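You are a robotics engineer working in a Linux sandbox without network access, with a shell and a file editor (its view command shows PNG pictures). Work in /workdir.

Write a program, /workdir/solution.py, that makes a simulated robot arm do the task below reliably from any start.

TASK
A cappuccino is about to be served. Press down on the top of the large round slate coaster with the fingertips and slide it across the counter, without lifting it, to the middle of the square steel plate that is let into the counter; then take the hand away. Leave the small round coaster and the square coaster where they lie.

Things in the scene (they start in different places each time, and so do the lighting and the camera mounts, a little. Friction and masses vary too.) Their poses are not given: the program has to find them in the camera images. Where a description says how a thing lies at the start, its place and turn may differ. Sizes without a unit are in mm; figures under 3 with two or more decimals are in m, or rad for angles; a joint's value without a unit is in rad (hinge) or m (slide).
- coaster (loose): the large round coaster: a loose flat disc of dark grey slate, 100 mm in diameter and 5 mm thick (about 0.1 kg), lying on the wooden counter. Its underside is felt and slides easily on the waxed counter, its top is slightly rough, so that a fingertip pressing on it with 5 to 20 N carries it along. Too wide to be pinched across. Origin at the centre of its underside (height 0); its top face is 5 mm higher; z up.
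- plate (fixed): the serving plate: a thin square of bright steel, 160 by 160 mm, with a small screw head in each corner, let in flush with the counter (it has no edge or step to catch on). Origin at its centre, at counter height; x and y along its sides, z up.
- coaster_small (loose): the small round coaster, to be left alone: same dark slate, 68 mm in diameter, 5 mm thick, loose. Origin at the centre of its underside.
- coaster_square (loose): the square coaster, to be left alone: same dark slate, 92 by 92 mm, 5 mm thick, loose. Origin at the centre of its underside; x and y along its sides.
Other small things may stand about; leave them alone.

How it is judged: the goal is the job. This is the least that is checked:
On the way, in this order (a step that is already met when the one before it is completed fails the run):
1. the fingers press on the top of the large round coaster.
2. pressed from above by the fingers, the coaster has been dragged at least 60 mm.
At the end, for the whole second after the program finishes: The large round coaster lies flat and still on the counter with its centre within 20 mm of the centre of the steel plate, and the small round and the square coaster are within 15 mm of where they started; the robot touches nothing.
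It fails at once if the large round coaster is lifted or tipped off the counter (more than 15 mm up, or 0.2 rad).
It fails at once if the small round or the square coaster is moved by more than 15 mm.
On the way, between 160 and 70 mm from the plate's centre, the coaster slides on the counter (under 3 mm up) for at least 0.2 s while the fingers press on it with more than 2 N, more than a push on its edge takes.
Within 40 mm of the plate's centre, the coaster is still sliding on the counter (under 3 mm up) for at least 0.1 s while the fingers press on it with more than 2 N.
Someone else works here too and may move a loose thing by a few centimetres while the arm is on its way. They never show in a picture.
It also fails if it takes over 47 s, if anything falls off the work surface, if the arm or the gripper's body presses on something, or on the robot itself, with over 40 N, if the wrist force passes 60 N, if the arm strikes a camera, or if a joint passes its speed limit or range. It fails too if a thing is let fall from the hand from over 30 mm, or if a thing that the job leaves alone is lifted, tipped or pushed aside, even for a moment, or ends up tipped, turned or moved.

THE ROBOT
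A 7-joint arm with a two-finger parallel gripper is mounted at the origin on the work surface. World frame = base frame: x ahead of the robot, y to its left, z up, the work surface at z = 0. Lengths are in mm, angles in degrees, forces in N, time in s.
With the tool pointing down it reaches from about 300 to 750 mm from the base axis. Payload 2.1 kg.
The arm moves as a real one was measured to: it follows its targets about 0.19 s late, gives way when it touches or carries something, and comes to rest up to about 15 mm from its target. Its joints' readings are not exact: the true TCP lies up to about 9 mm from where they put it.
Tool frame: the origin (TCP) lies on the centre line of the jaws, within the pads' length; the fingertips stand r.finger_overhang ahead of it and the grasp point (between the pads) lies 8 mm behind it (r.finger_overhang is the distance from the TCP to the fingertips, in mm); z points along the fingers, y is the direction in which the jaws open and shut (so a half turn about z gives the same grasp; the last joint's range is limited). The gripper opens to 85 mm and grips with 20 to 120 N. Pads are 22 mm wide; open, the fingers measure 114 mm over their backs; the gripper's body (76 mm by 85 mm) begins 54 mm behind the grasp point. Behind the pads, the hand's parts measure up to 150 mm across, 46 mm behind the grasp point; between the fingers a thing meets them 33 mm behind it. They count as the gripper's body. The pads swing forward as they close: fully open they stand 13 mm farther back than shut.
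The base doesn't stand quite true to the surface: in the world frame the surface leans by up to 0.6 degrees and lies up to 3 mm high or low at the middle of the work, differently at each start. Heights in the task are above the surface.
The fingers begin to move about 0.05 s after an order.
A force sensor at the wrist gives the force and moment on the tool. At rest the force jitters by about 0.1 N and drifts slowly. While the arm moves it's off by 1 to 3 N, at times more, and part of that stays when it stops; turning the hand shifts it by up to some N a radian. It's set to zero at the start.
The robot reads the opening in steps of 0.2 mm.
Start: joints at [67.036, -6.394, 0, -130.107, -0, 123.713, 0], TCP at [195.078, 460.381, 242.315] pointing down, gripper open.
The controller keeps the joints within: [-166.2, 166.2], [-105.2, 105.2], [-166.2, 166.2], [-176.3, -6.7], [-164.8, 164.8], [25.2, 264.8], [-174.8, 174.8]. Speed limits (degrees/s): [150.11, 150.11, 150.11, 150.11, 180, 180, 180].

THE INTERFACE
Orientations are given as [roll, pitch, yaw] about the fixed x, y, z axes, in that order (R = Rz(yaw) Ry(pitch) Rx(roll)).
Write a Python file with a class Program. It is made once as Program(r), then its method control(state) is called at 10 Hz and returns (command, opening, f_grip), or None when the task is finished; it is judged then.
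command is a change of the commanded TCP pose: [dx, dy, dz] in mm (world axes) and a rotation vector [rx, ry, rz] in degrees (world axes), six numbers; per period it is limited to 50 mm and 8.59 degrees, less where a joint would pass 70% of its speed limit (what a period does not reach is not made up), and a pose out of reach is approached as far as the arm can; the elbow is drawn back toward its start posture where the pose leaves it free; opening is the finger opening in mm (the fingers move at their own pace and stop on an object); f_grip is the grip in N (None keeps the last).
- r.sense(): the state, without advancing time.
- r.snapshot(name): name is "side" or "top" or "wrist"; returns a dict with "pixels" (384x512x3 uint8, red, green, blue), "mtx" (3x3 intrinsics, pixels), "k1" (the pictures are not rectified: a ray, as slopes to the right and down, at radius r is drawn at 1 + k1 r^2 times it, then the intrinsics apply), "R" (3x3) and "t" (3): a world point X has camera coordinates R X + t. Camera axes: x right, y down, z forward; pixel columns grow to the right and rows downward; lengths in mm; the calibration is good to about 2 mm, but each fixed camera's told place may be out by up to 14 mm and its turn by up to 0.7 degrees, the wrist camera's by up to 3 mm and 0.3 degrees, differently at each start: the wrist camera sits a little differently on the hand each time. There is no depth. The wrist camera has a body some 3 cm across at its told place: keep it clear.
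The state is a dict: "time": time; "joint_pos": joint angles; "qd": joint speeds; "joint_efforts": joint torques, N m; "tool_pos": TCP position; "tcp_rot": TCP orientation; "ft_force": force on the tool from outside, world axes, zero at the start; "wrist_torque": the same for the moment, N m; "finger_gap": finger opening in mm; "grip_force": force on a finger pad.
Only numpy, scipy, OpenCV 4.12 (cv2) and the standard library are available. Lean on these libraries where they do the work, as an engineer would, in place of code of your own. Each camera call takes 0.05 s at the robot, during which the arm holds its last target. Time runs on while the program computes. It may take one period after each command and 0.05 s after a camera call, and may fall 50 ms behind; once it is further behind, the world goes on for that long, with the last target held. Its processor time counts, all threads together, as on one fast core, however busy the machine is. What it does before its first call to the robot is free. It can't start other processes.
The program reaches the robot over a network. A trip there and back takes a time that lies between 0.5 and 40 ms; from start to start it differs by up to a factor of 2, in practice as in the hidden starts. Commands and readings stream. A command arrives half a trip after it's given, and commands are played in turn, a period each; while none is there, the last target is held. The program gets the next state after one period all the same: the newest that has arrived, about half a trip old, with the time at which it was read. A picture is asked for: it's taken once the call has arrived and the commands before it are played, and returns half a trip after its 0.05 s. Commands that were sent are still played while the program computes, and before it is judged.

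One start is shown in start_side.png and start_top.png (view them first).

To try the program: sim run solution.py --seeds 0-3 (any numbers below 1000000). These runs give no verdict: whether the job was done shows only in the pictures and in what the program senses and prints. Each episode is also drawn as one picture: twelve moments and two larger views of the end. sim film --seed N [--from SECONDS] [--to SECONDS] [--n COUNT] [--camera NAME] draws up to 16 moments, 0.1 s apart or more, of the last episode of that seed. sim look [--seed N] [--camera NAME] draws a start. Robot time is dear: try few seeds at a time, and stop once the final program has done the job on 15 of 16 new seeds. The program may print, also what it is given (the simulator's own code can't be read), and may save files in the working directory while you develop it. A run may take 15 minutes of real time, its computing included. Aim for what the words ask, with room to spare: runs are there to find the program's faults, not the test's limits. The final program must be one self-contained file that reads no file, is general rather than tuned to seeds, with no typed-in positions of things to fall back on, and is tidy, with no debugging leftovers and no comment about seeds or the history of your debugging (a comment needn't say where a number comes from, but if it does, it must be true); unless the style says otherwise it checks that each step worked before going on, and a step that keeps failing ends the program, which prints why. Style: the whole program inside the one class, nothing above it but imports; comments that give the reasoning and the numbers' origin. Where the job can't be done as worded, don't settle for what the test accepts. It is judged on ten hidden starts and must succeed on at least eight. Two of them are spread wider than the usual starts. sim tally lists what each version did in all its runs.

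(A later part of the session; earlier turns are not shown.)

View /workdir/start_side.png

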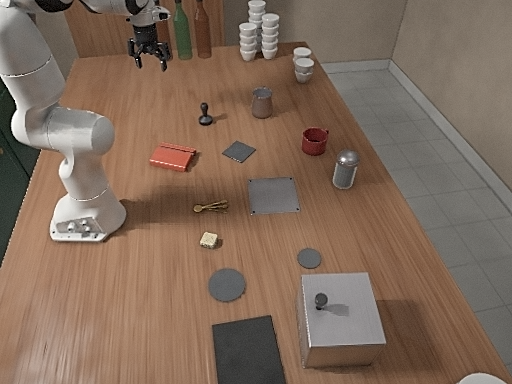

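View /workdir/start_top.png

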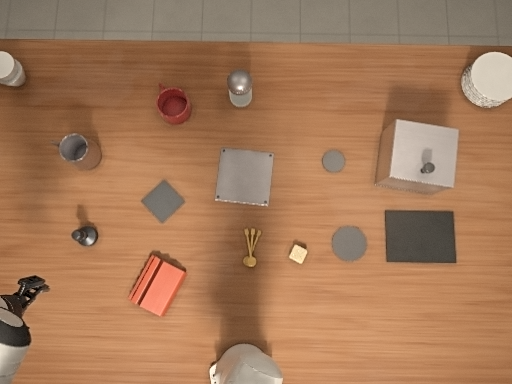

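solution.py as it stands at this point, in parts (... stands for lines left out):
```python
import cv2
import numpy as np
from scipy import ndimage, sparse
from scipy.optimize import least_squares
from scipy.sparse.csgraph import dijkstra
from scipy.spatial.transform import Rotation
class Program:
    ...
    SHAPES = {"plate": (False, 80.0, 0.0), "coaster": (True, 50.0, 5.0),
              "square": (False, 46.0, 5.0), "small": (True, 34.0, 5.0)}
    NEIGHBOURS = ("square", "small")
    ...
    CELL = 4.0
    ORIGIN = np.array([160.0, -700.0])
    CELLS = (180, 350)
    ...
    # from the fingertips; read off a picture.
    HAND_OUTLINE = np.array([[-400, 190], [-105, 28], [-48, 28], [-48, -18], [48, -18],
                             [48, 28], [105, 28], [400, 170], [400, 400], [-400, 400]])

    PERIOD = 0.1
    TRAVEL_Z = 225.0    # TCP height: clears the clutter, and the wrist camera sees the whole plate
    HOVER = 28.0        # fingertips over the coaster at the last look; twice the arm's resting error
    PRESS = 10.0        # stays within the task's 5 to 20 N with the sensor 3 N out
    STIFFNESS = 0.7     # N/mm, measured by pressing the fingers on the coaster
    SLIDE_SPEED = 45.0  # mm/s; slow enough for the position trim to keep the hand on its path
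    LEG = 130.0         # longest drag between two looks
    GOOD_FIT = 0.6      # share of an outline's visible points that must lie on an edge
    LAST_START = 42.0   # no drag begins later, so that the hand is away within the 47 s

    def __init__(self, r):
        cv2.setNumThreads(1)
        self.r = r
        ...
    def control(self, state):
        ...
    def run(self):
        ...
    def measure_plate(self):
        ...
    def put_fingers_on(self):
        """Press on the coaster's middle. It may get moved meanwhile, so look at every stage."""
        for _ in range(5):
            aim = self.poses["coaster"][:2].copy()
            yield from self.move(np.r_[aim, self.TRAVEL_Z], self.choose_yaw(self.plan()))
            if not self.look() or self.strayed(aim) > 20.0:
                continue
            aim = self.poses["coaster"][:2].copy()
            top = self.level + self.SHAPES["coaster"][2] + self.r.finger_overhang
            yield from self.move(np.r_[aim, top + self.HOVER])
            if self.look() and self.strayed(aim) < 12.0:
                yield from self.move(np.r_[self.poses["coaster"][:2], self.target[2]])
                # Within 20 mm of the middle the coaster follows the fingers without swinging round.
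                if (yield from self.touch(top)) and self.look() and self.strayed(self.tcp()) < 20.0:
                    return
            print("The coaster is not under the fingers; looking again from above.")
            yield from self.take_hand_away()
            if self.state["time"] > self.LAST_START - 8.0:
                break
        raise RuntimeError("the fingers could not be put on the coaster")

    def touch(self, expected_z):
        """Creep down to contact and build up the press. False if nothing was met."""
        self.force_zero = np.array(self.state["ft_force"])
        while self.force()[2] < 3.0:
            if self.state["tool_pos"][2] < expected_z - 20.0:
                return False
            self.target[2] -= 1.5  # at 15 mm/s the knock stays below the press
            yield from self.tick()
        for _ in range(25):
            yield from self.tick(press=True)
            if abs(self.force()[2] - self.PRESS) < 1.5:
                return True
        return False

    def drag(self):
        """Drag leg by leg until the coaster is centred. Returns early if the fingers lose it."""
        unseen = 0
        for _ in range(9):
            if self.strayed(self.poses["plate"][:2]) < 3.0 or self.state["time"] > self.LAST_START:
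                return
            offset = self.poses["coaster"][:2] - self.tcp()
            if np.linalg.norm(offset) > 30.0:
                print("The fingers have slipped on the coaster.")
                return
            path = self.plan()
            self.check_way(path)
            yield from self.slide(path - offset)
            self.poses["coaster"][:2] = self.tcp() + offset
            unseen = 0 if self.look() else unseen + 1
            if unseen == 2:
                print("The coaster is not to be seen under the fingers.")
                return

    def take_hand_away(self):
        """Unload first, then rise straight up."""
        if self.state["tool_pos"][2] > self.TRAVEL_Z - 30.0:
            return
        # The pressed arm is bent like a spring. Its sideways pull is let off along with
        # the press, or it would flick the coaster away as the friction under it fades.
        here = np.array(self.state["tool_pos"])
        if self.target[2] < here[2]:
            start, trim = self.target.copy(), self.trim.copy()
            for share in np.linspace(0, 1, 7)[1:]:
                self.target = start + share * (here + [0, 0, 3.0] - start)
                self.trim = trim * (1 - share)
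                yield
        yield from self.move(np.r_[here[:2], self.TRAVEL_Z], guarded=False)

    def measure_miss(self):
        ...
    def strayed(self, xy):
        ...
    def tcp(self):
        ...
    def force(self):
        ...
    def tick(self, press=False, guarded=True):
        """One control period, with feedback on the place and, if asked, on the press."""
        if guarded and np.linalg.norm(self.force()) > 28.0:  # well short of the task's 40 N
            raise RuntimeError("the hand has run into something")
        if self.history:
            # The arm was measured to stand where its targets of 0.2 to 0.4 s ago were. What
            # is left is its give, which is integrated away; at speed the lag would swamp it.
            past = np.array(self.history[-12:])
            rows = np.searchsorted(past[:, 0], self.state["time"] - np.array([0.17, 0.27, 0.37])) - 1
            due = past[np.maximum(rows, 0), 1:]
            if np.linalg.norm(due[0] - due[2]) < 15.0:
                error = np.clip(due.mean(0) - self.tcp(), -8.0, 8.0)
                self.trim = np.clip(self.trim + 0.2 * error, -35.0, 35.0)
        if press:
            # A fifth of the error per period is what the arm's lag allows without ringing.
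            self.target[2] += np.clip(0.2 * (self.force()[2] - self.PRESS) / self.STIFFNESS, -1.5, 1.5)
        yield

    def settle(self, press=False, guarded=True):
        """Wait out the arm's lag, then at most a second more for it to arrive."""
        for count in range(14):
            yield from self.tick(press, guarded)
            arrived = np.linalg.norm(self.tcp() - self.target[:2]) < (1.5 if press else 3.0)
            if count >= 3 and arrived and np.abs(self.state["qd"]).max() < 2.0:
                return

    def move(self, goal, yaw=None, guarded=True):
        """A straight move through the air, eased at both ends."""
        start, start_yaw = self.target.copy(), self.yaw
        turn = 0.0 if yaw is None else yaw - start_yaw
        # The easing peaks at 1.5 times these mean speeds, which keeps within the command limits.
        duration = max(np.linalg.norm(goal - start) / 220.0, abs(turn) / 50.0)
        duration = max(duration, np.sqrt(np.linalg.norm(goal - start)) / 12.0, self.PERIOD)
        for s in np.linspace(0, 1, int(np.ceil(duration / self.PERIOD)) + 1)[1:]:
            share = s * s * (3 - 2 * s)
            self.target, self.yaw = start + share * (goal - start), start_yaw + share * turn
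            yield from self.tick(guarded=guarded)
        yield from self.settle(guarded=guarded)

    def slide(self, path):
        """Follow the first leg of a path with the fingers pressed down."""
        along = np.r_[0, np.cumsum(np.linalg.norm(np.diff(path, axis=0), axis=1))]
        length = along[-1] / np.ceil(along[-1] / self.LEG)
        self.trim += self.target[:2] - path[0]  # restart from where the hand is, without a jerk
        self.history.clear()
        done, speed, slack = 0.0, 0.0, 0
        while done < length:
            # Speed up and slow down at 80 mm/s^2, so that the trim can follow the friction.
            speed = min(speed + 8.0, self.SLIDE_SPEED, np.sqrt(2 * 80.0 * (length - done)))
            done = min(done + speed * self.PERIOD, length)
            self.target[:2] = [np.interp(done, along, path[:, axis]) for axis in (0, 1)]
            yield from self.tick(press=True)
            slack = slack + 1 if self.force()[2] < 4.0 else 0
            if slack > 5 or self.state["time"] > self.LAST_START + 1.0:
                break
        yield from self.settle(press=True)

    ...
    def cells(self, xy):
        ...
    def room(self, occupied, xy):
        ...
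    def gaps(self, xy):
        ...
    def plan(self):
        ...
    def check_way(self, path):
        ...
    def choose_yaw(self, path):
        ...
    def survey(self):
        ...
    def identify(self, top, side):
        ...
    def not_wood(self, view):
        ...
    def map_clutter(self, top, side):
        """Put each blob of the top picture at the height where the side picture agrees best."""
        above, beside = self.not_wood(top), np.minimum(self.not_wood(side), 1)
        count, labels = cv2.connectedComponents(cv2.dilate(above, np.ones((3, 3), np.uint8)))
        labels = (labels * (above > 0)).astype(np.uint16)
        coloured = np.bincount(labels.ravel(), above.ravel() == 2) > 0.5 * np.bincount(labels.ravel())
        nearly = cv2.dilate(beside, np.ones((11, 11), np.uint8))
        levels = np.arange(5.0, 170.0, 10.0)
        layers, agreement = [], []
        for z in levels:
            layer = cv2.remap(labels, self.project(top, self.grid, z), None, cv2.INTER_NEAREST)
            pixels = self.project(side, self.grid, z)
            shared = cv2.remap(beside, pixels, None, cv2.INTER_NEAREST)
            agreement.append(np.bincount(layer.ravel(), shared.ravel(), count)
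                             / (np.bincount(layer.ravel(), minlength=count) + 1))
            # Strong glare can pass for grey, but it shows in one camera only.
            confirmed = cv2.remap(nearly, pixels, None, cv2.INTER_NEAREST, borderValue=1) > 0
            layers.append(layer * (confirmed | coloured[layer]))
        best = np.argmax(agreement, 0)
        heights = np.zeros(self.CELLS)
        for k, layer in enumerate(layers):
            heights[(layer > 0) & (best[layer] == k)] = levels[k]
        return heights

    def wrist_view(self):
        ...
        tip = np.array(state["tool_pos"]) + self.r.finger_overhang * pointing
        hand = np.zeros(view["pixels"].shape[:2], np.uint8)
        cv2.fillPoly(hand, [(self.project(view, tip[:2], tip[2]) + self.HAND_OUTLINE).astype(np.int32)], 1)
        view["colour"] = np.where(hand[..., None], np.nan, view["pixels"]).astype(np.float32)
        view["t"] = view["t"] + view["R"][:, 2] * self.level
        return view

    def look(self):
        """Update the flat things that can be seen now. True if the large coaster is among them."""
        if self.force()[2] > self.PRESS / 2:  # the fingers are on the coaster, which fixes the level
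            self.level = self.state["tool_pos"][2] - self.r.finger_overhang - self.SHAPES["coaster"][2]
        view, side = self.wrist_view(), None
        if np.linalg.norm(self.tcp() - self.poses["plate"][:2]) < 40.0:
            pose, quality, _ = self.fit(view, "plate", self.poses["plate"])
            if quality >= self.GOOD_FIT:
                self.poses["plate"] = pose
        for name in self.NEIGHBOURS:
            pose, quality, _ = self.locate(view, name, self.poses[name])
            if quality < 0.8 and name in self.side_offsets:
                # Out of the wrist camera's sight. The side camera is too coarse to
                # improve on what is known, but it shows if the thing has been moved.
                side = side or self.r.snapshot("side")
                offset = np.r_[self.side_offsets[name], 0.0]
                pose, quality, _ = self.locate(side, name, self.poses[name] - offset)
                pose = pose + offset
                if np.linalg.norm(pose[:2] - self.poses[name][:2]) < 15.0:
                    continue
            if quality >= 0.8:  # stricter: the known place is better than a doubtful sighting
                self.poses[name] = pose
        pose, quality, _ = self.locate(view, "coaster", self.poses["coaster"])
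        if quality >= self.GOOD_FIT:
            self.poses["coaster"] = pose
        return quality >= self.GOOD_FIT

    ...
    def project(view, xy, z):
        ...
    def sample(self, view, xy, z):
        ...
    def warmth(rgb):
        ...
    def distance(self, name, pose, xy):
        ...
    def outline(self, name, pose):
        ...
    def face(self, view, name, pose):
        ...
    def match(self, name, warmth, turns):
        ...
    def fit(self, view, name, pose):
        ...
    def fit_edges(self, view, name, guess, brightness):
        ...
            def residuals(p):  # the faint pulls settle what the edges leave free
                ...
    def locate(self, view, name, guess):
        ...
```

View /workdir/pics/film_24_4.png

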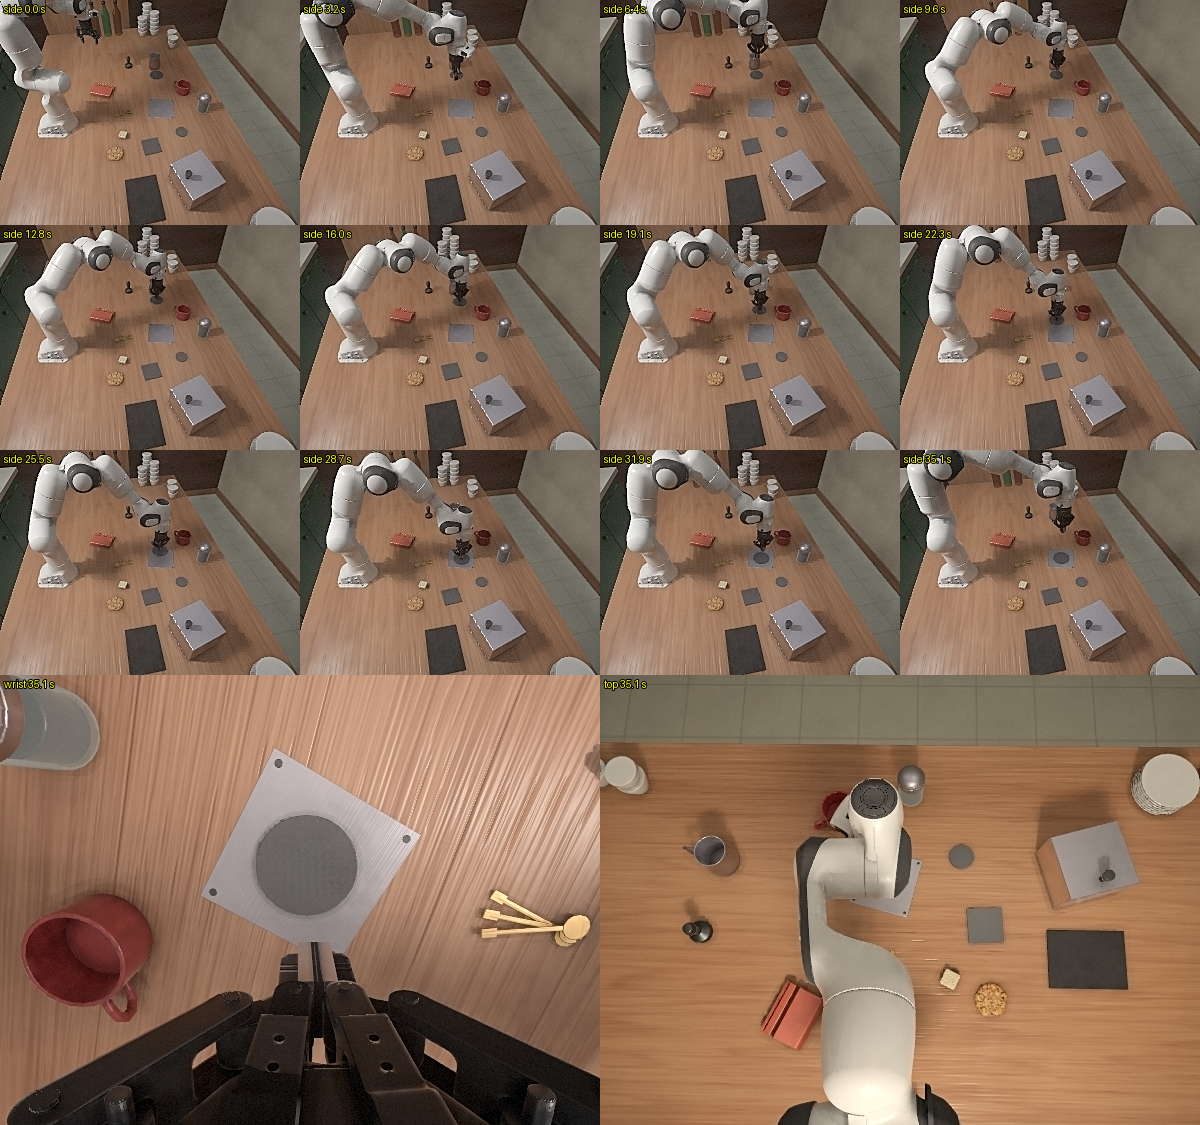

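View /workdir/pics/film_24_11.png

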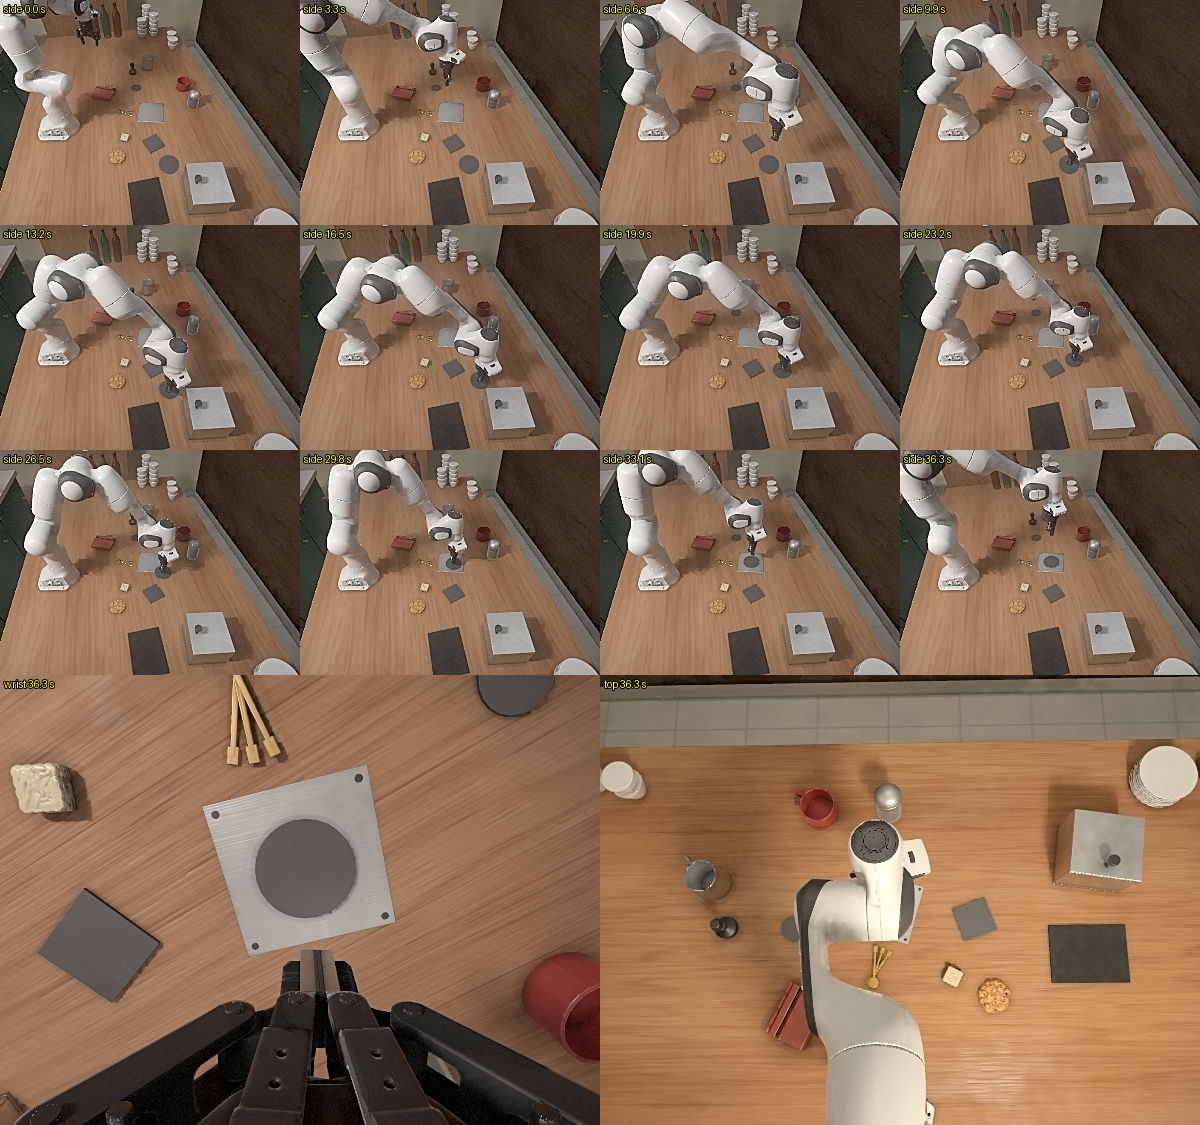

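```bash
cd /workdir; python3 - <<'E'
s=open('solution.py').read()
def rep(a,b):
    global s
    assert s.count(a)==1,a
    s=s.replace(a,b)
rep('''    SLIDE_SPEED = 45.0  #''','''    SWERVE = 12.0       # measured: how far the press bends the arm outward once its joints move
    SLIDE_SPEED = 55.0  #''')
rep('LEG = 130.0 ','LEG = 150.0 ')
rep('''if not self.look() or self.strayed(aim) > 20.0:
                continue''','''if not self.look() or self.strayed(aim) > 15.0:
                continue  # the yaw was chosen for another place''')
rep('''                yield from self.move(np.r_[self.poses["coaster"][:2], self.target[2]])
                # Within 20 mm of the middle the coaster follows the fingers without swinging round.
                if (yield from self.touch(top)) and self.look() and self.strayed(self.tcp()) < 20.0:
                    return
''','''                self.target[:2] = self.poses["coaster"][:2]
                pressed = yield from self.touch(top)
                # A press far from the middle would let the coaster swing round the fingers.
                if pressed and self.look(pressing=True) and self.strayed(self.tcp()) < 20.0:
                    return
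''')
i=s.index('        while self.force()[2] < 3.0');j=s.index('    def drag')
s=s[:i]+'''        steady = 0
        for _ in range(60):
            yield from self.tick(press=True)
            # The knock of first contact lasts one period; the press has to last three.
            steady = steady + 1 if abs(self.force()[2] - self.PRESS) < 2.5 else 0
            if steady == 3:
                return True
            if self.state["tool_pos"][2] < expected_z - 20.0:
                break
        return False

'''+s[j:]
rep('''        for _ in range(9):
            if self.strayed(self.poses["plate"][:2]) < 3.0''','''        for leg in range(9):
            if self.strayed(self.poses["plate"][:2]) < 4.0''')
rep("self.slide(path - offset)","self.slide(path - offset, self.SWERVE if leg == 0 else 0.0)")
rep("unseen = 0 if self.look() else","unseen = 0 if self.look(pressing=True) else")
rep('''            # A fifth of the error per period is what the arm's lag allows without ringing.
            self.target[2] += np.clip(0.2 * (self.force()[2] - self.PRESS) / self.STIFFNESS, -1.5, 1.5)''','''            # A fifth of the error per period is little enough for the arm's lag. The limit
            # makes the free hand creep down at 18 mm/s, so that it lands softly.
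            self.target[2] += np.clip(0.2 * (self.force()[2] - self.PRESS) / self.STIFFNESS, -1.8, 1.8)''')
rep('''(1.5 if press else 3.0)
            if count >= 3 and arrived and np.abs(self.state["qd"]).max() < 2.0:''','''(2.5 if press else 4.0)
            if count >= 3 and arrived and np.abs(self.state["qd"]).max() < 3.0:''')
rep("/ 220.0, abs(turn) / 50.0)","/ 260.0, abs(turn) / 52.0)")
rep('''    def slide(self, path):
        """Follow the first leg of a path with the fingers pressed down."""''','''    def slide(self, path, swerve):
        """Follow the first leg of a path, pressing, and steer against the expected swerve."""''')
rep('''        while done < length:
''','''        inward = -path[0] / np.linalg.norm(path[0])
        while done < length:
            self.trim += min(swerve, 2.0) * inward  # fed in as the joints break free
            swerve = max(swerve - 2.0, 0.0)
''')
rep('''    def look(self):''','''    def look(self, pressing=False):''')
rep('''        if self.force()[2] > self.PRESS / 2:  # the fingers are on the coaster, which fixes the level''','''        if pressing:  # the fingers rest on the coaster, which fixes the counter's level''')
rep('''        return heights
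''','''        for name in ("plate", "coaster"):  # what shows here is their reflection in shiny things
            heights[self.distance(name, self.poses[name], self.grid) < 4.0] = 0.0
        return heights
''')
rep('''        yield from self.move(np.r_[here[:2], self.TRAVEL_Z], guarded=False)
''','''        yield from self.move(np.r_[here[:2], self.TRAVEL_Z], guarded=False)
''')
open('solution.py','w').write(s)
w=open('wrap.txt').read()
w=w.replace('def look(self)','def look(self,pressing=False)').replace('Base.look(self)','Base.look(self,pressing)').replace('def slide(self,path)','def slide(self,path,sw)').replace('Base.slide(self,path)','Base.slide(self,path,sw)')
open('wrap.txt','w').write(w)
E
cat solution.py wrap.txt > dev.py; sim run dev.py --seeds 0,10,14,18 | sed "s/ q \[.*'co/ co/"
```

```text
seed 0: ran (30.23 s, 0.53 s of it while the program computed)
  peaks (forces smoothed over 0.04 s; joint_speed as a share of its limit): {'wrist_N': 15.16, 'joint_speed': 0.21}
  printed:
    7.5 look ok=True tcp=[ 417.  -319.1  223.3] yaw=0 F=[ 0.7 -0.5 -0. ] lvl=4.8 off=[-4.5  0.7] toplate=335.8 d: pl0 co4 sq0 sm0 co1.00']
    9.2 look ok=True tcp=[ 411.  -317.7   46.1] yaw=0 F=[ 0.6 -0.6 -0. ] lvl=4.8 off=[0.9 4.2] toplate=331.6 d: pl0 co5 sq0 sm0 co1.00']
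    12.3 look ok=True tcp=[ 411.6 -313.    16.1] yaw=0 F=[-2.2  1.9  8.7] lvl=0.1 off=[2.9 0.1] toplate=329.9 d: pl0 co3 sq0 sm0 co1.00']
        slide xtrack 3.0 Fz 8.7..14.8 Fxy 4.7 gaps 69 51 trim [-5. 12.]
    15.4 look ok=True tcp=[ 461.4 -213.4   16.5] yaw=0 F=[-1.2 -3.  10. ] lvl=0.5 off=[ 3.  -0.1] toplate=218.7 d: pl0 co0 sq0 sm0 co1.00']
        slide xtrack 5.7 Fz 5.9..10.7 Fxy 4.3 gaps 71 77 trim [-4.  9.]
    19.4 look ok=True tcp=[ 512.4 -115.2   17.1] yaw=0 F=[-1.7 -3.2 10.3] lvl=1.1 off=[ 3.1 -0.2] toplate=108.5 d: pl0 co0 sq0 sm0 co1.00']
        slide xtrack 4.6 Fz 9.0..11.6 Fxy 4.1 gaps 72 105 trim [-15.   8.]
    23.5 look ok=True tcp=[556.2 -13.7  17.5] yaw=0 F=[ 2.1 -2.7 10.4] lvl=1.5 off=[ 3.8 -0.5] toplate=9.6 d: pl6 co1 sq0 sm0 co0.92']
        slide xtrack 2.7 Fz 9.5..10.4 Fxy 3.8 gaps 137 100 trim [-15.   2.]
    25.7 look ok=True tcp=[546.8  -6.   17.5] yaw=0 F=[ 2.9 -0.5  9.7] lvl=1.5 off=[ 3.7 -0.3] toplate=3.1 d: pl1 co0 sq0 sm0 co0.95']
    final co1.00']
    side camera miss 2.7 0.91 0.95
    Done: the coaster lies 3.2 mm from the middle of the plate.
    tag 557_-2
seed 10: ran (32.54 s, 0.53 s of it while the program computed)
  peaks (forces smoothed over 0.04 s; joint_speed as a share of its limit): {'wrist_N': 15.39, 'joint_speed': 0.2}
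  printed:
    7.6 look ok=True tcp=[ 359.6 -298.4  225.1] yaw=0 F=[0.1 0.  0. ] lvl=-0.2 off=[-4.1 -0.4] toplate=357.5 d: pl0 co5 sq0 sm0 co1.00']
    9.5 look ok=True tcp=[ 355.6 -299.    42.6] yaw=0 F=[ 0.2  0.2 -0.1] lvl=-0.2 off=[0.2 4.8] toplate=353.8 d: pl0 co5 sq0 sm0 co1.00']
    12.3 look ok=True tcp=[ 356.7 -294.7   16.6] yaw=0 F=[-2.   1.2  9.1] lvl=0.6 off=[0.4 0.1] toplate=353.3 d: pl0 co1 sq0 sm0 co1.00']
        slide xtrack 8.5 Fz 5.2..15.1 Fxy 3.8 gaps 96 42 trim [-7. 11.]
    16.6 look ok=True tcp=[ 437.5 -206.8   16.3] yaw=0 F=[-0.1 -3.  10.6] lvl=0.3 off=[ 0.6 -0.2] toplate=234.2 d: pl0 co0 sq0 sm0 co1.00']
        slide xtrack 8.9 Fz 7.0..13.0 Fxy 4.1 gaps 96 50 trim [-9.  9.]
    20.8 look ok=True tcp=[ 518.7 -119.    16. ] yaw=0 F=[-0.1 -3.  10.5] lvl=0.0 off=[ 0.8 -0.2] toplate=115.2 d: pl0 co0 sq0 sm0 co0.95']
        slide xtrack 7.6 Fz 8.7..11.5 Fxy 3.8 gaps 94 119 trim [-0.  6.]
    24.0 look ok=True tcp=[584.1 -22.3  15.9] yaw=0 F=[-1.9 -2.  10. ] lvl=-0.1 off=[ 1.1 -0.3] toplate=6.4 d: pl6 co0 sq0 sm0 co1.00']
        slide xtrack 3.0 Fz 9.1..12.2 Fxy 3.9 gaps 111 117 trim [-16.   8.]
    26.1 look ok=True tcp=[583.4 -17.7  15.7] yaw=0 F=[ 2.2 -2.2 11.6] lvl=-0.3 off=[ 1.1 -0.2] toplate=4.1 d: pl0 co0 sq0 sm0 co1.00']
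        slide xtrack 3.4 Fz 9.9..11.6 Fxy 3.4 gaps 111 117 trim [-16.  -3.]
    28.0 look ok=True tcp=[578.4 -15.   15.8] yaw=0 F=[ 2.6  1.3 10.2] lvl=-0.2 off=[ 1.1 -0.2] toplate=3.3 d: pl0 co0 sq0 sm0 co1.00']
    final co0.98']
    side camera miss 1.2 0.97 0.88
    Done: the coaster lies 2.9 mm from the middle of the plate.
    tag 575_-7
seed 14: ran (22.3 s, 0.55 s of it while the program computed)
  peaks (forces smoothed over 0.04 s; joint_speed as a share of its limit): {'wrist_N': 14.07, 'joint_speed': 0.21}
  printed:
    7.1 look ok=True tcp=[ 576.3 -167.   222. ] yaw=0 F=[-0.1  0.1 -0.2] lvl=2.1 off=[-5.7 -1.8] toplate=163.7 d: pl0 co5 sq0 sm6 co1.00']
    8.8 look ok=True tcp=[ 569.2 -168.6   43.1] yaw=0 F=[-0.1  0.2  0.2] lvl=2.1 off=[0.6 4.3] toplate=159.3 d: pl0 co5 sq0 sm8 co1.00']
    11.8 look ok=True tcp=[ 569.8 -164.    15.7] yaw=0 F=[-2.9  0.8  8.7] lvl=-0.3 off=[0.9 0.4] toplate=158.6 d: pl0 co1 sq0 sm0 co1.00']
        slide xtrack 1.7 Fz 8.7..13.3 Fxy 4.4 gaps 40 66 trim [-11.  11.]
    14.3 look ok=True tcp=[571.2 -84.3  15.2] yaw=0 F=[ 0.6 -3.3 10. ] lvl=-0.8 off=[0.8 0.5] toplate=78.7 d: pl0 co0 sq0 sm0 co0.97']
        slide xtrack 0.8 Fz 9.7..10.5 Fxy 4.4 gaps 114 66 trim [-10.  10.]
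    16.9 look ok=True tcp=[571.2  -4.9  14.9] yaw=0 F=[ 0.  -3.5  9.7] lvl=-1.1 off=[0.7 0.3] toplate=4.5 d: pl5 co0 sq0 sm0 co1.00']
        slide xtrack 1.1 Fz 9.7..10.4 Fxy 4.1 gaps 183 66 trim [-11.  11.]
    17.8 look ok=True tcp=[ 5.706e+02 -3.000e-01  1.480e+01] yaw=0 F=[ 0.4 -3.5  9.8] lvl=-1.2 off=[0.9 0.4] toplate=1.5 d: pl0 co0 sq0 sm0 co1.00']
    final co0.98']
    side camera miss 1.8 0.94 0.97
    Done: the coaster lies 1.9 mm from the middle of the plate.
    tag 562_19
seed 18: ran (28.92 s, 0.5 s of it while the program computed)
  peaks (forces smoothed over 0.04 s; joint_speed as a share of its limit): {'wrist_N': 14.13, 'joint_speed': 0.22}; upsets: ['coaster was moved 35 mm at 6.9 s']
  printed:
    7.3 look ok=True tcp=[ 533.2 -330.9  219.3] yaw=0 F=[ 0.6  0.1 -0. ] lvl=5.3 off=[21.3 10.7] toplate=352.1 d: pl0 co25 sq9 sm0 co1.00']
    8.7 look ok=True tcp=[ 554.5 -321.5  222.2] yaw=0 F=[ 0.1 -0.   0.1] lvl=5.3 off=[0.9 1.4] toplate=352.1 d: pl0 co1 sq1 sm0 co1.00']
    10.5 look ok=True tcp=[ 554.2 -319.2   46.2] yaw=0 F=[0.5 0.2 0.1] lvl=5.3 off=[0.9 3.1] toplate=348.1 d: pl0 co4 sq0 sm0 co1.00']
    13.8 look ok=True tcp=[ 555.  -316.1   16.9] yaw=0 F=[-2.3  1.   8.7] lvl=0.9 off=[2.3 0.9] toplate=347.4 d: pl0 co2 sq0 sm0 co1.00']
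        slide xtrack 1.9 Fz 8.7..14.0 Fxy 4.1 gaps 36 73 trim [-13.  11.]
    17.0 look ok=True tcp=[ 532.4 -200.7   16.7] yaw=0 F=[ 1.1 -2.3  9.9] lvl=0.7 off=[2.7 0.8] toplate=231.3 d: pl0 co0 sq9 sm0 co1.00']
        slide xtrack 0.7 Fz 9.4..11.8 Fxy 3.7 gaps 36 73 trim [-11.  10.]
    20.2 look ok=True tcp=[533.2 -83.7  16.9] yaw=0 F=[ 0.2 -2.8 10. ] lvl=0.9 off=[2.6 0.8] toplate=114.2 d: pl0 co0 sq0 sm0 co0.97']
        slide xtrack 1.6 Fz 9.4..11.4 Fxy 4.2 gaps 96 73 trim [-11.   7.]
    23.4 look ok=True tcp=[532.3  32.   17.1] yaw=0 F=[ 0.4 -2.6  9.8] lvl=1.1 off=[2.5 0.8] toplate=4.3 d: pl5 co0 sq0 sm0 co1.00']
        slide xtrack 1.0 Fz 9.4..10.2 Fxy 3.3 gaps 116 71 trim [-13.   7.]
    24.4 look ok=True tcp=[530.7  36.   17.1] yaw=0 F=[ 1.2 -2.7  9.7] lvl=1.1 off=[2.7 0.8] toplate=1.1 d: pl0 co0 sq0 sm0 co1.00']
    final co1.00']
    side camera miss 8.1 1.0 0.83
    Done: the coaster lies 1.5 mm from the middle of the plate.
    tag 529_47
seed 0 drawn, picture: /workdir/pics/film_28_0.png
seed 10 drawn, picture: /workdir/pics/film_28_10.png
seed 14 drawn, picture: /workdir/pics/film_28_14.png
seed 18 drawn, picture: /workdir/pics/film_28_18.png
4 run
```

View /workdir/pics/film_28_18.png

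```bash
cd /workdir; python3 - <<'E'
s=open('solution.py').read()
def rep(a,b):
    global s
    assert s.count(a)==1,a
    s=s.replace(a,b)
rep("PRESS = 10.0 ","PRESS = 11.0 ")
rep('''            self.check_way(path)
            yield from self.slide(path - offset, self.SWERVE if leg == 0 else 0.0)''','''            self.check_way(path)
            # Where the gap is narrow, half the speed gives the trim time to hold the line.
            speeds = np.where(np.minimum(*self.gaps(path)) < 25.0, 0.5, 1.0) * self.SLIDE_SPEED
            yield from self.slide(path - offset, speeds, self.SWERVE if leg == 0 else 0.0)''')
rep("def slide(self, path, swerve)","def slide(self, path, speeds, swerve)")
rep("min(speed + 8.0, self.SLIDE_SPEED, np","min(speed + 8.0, np.interp(done, along, speeds), np")
rep("# Speed up and slow down at 80","# Start and stop at 80")
open('solution.py','w').write(s)
w=open('wrap.txt').read()
w=w.replace('path,sw)','path,sp,sw)')
open('wrap.txt','w').write(w)
E
cat solution.py wrap.txt > dev.py; cat >> dev.py <<'E'
    def touch(self,z):
        if not hasattr(self,'inj'):
            self.inj=1; d=np.array([-36.,0]) if self.tcp()[1]>0 else np.array([0,-17.])
            self.poses['coaster'][:2]+=d; print('INJECT',d)
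            yield from self.move(self.target+np.r_[d,0])
        return (yield from Base.touch(self,z))
E
sim run dev.py --seeds 1,8 | sed "s/ q \[.*'co/ co/"
```

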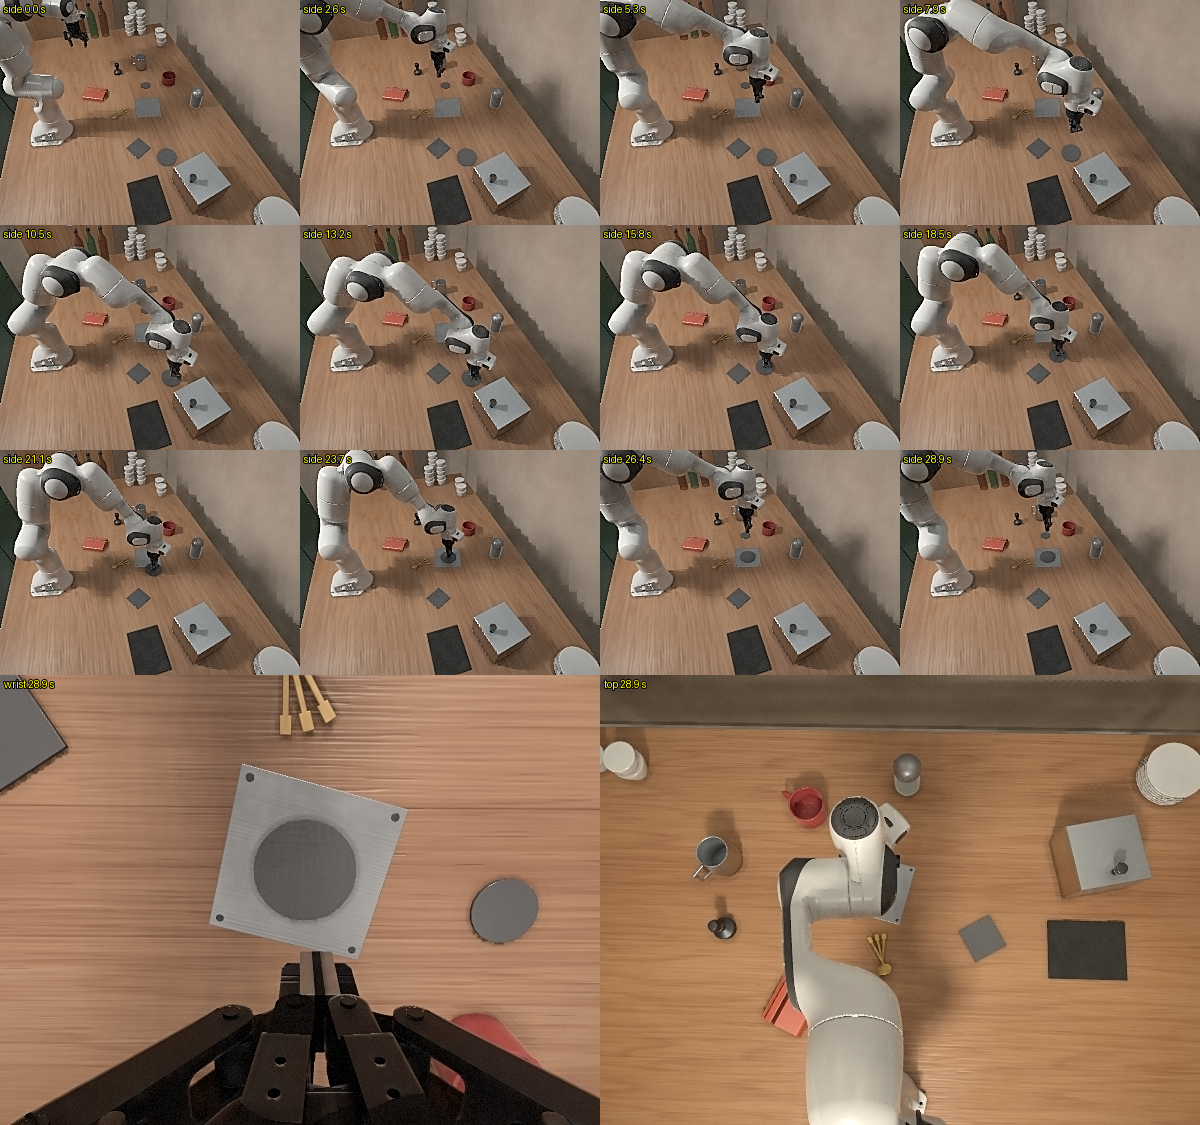

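```text
seed 1: ran (39.73 s, 0.55 s of it while the program computed)
  peaks (forces smoothed over 0.04 s; joint_speed as a share of its limit): {'wrist_N': 15.71, 'joint_speed': 0.24}
  printed:
    6.0 look ok=True tcp=[414.4 328.3 223.2] yaw=0 F=[-0.9 -0.1 -0.1] lvl=0.3 off=[2.  6.7] toplate=310.4 d: pl0 co6 sq0 sm0 co1.00']
    7.7 look ok=True tcp=[414.5 334.5  41.4] yaw=0 F=[-0.7 -0.3  0.6] lvl=0.3 off=[-2.4  2.4] toplate=313.7 d: pl0 co5 sq0 sm0 co1.00']
    INJECT [-36.   0.]
    11.9 look ok=False tcp=[377.1 337.9  15.6] yaw=0 F=[-2.4 -1.5 10.1] lvl=-0.4 off=[-0.9 -1. ] toplate=330.6 d: pl0 co0 sq0 sm0 co0.32']
    The coaster is not under the fingers; looking again from above.
    15.3 look ok=True tcp=[376.1 337.1 221.9] yaw=0 F=[-0.2  0.3 -0.2] lvl=-0.4 off=[42.7  0.7] toplate=311.8 d: pl0 co43 sq0 sm0 co1.00']
    16.4 look ok=True tcp=[417.7 341.1 220.8] yaw=0 F=[-0.   0.2 -0.1] lvl=-0.4 off=[ 1.3 -4.4] toplate=310.7 d: pl0 co1 sq0 sm0 co1.00']
    18.2 look ok=True tcp=[418.2 334.4  40.9] yaw=0 F=[ 0.1  0.3 -0. ] lvl=-0.4 off=[-3.2  4.1] toplate=314.1 d: pl0 co5 sq0 sm0 co1.00']
    21.2 look ok=True tcp=[415.6 339.3  15.3] yaw=0 F=[-2.3 -2.   9.9] lvl=-0.7 off=[-0.1  0.5] toplate=315.1 d: pl0 co1 sq0 sm0 co1.00']
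        slide xtrack 0.7 Fz 9.9..15.5 Fxy 4.3 gaps 202 48 trim [ -6. -12.]
    24.2 look ok=True tcp=[463.8 243.9  14.9] yaw=0 F=[-1.5  2.5 11. ] lvl=-1.1 off=[-0.2  0.7] toplate=208.5 d: pl0 co0 sq0 sm0 co1.00']
        slide xtrack 5.1 Fz 8.3..12.0 Fxy 3.5 gaps 202 49 trim [ 2. -8.]
    27.2 look ok=True tcp=[510.8 148.6  14.6] yaw=0 F=[-3.   1.4 11.7] lvl=-1.4 off=[0.1 0.6] toplate=102.3 d: pl0 co0 sq0 sm0 co1.00']
        slide xtrack 3.5 Fz 10.0..12.0 Fxy 3.9 gaps 202 49 trim [-15.  -8.]
    31.2 look ok=True tcp=[548.2  51.4  14.3] yaw=0 F=[ 1.4  3.2 12.2] lvl=-1.7 off=[0.2 0.6] toplate=8.2 d: pl5 co0 sq0 sm0 co0.97']
        slide xtrack 4.4 Fz 10.8..12.4 Fxy 3.5 gaps 201 58 trim [-20.   6.]
    33.2 look ok=True tcp=[539.9  51.9  14.4] yaw=0 F=[ 1.8 -3.2 12. ] lvl=-1.6 off=[0.3 0.5] toplate=4.8 d: pl1 co0 sq0 sm0 co0.97']
        slide xtrack 2.5 Fz 11.0..12.0 Fxy 3.9 gaps 201 61 trim [-11.   9.]
    35.2 look ok=True tcp=[539.   56.8  14.5] yaw=0 F=[ 0.1 -3.6 10.8] lvl=-1.5 off=[0.1 0.3] toplate=3.0 d: pl0 co0 sq0 sm0 co0.97']
    final co1.00']
    side camera miss 2.8 0.95 0.92
    Done: the coaster lies 2.2 mm from the middle of the plate.
    tag 525_83
seed 8: ran (33.93 s, 0.5 s of it while the program computed)
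  peaks (forces smoothed over 0.04 s; joint_speed as a share of its limit): {'wrist_N': 16.16, 'joint_speed': 0.21}; upsets: ['coaster was moved 16 mm at 7.9 s']
  printed:
    7.2 look ok=True tcp=[ 428.7 -309.   223.3] yaw=0 F=[-0.2  0.9 -0.1] lvl=0.2 off=[-6.2  0.3] toplate=381.6 d: pl0 co6 sq0 sm0 co1.00']
    9.0 look ok=True tcp=[ 421.1 -308.    41.4] yaw=0 F=[-0.   1.   0.1] lvl=0.2 off=[10.7 15.5] toplate=363.5 d: pl0 co19 sq0 sm0 co1.00']
    The coaster is not under the fingers; looking again from above.
    11.5 look ok=True tcp=[ 429.9 -290.3  221.9] yaw=0 F=[-0.2  0.7 -0. ] lvl=0.2 off=[ 2. -5.] toplate=366.0 d: pl0 co3 sq0 sm0 co1.00']
    13.3 look ok=True tcp=[ 430.3 -294.8   41.5] yaw=0 F=[0.  1.4 0.3] lvl=0.2 off=[1.6 2.9] toplate=362.8 d: pl0 co3 sq0 sm0 co1.00']
    INJECT [  0. -17.]
    17.0 look ok=True tcp=[ 432.3 -309.2   15.2] yaw=0 F=[-3.2  2.1  9.8] lvl=-0.8 off=[-0.4 17.5] toplate=362.7 d: pl0 co17 sq0 sm0 co1.00']
        slide xtrack 4.8 Fz 9.1..15.8 Fxy 5.8 gaps 57 68 trim [-3.  7.]
    21.3 look ok=True tcp=[ 486.8 -195.9   14.8] yaw=0 F=[-1.7 -3.  10.4] lvl=-1.2 off=[-0.8 17.3] toplate=240.4 d: pl0 co0 sq0 sm0 co1.00']
        slide xtrack 6.5 Fz 10.1..13.6 Fxy 5.3 gaps 59 96 trim [-19.  12.]
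    25.7 look ok=True tcp=[530.8 -79.1  14.5] yaw=0 F=[ 3.7 -2.  10.8] lvl=-1.5 off=[ 0.5 17.2] toplate=120.1 d: pl0 co1 sq0 sm0 co1.00']
        slide xtrack 5.1 Fz 7.6..12.5 Fxy 4.9 gaps 98 118 trim [1. 9.]
    29.5 look ok=True tcp=[524.7  41.8  14.5] yaw=0 F=[-3.7 -2.8 11.2] lvl=-1.5 off=[ 1.  17.2] toplate=3.2 d: pl5 co1 sq0 sm0 co1.00']
    final co0.98']
    side camera miss 4.8 0.91 0.95
    Done: the coaster lies 3.2 mm from the middle of the plate.
    tag 521_61
seed 1 drawn, picture: /workdir/pics/film_30_1.png
seed 8 drawn, picture: /workdir/pics/film_30_8.png
2 run
```

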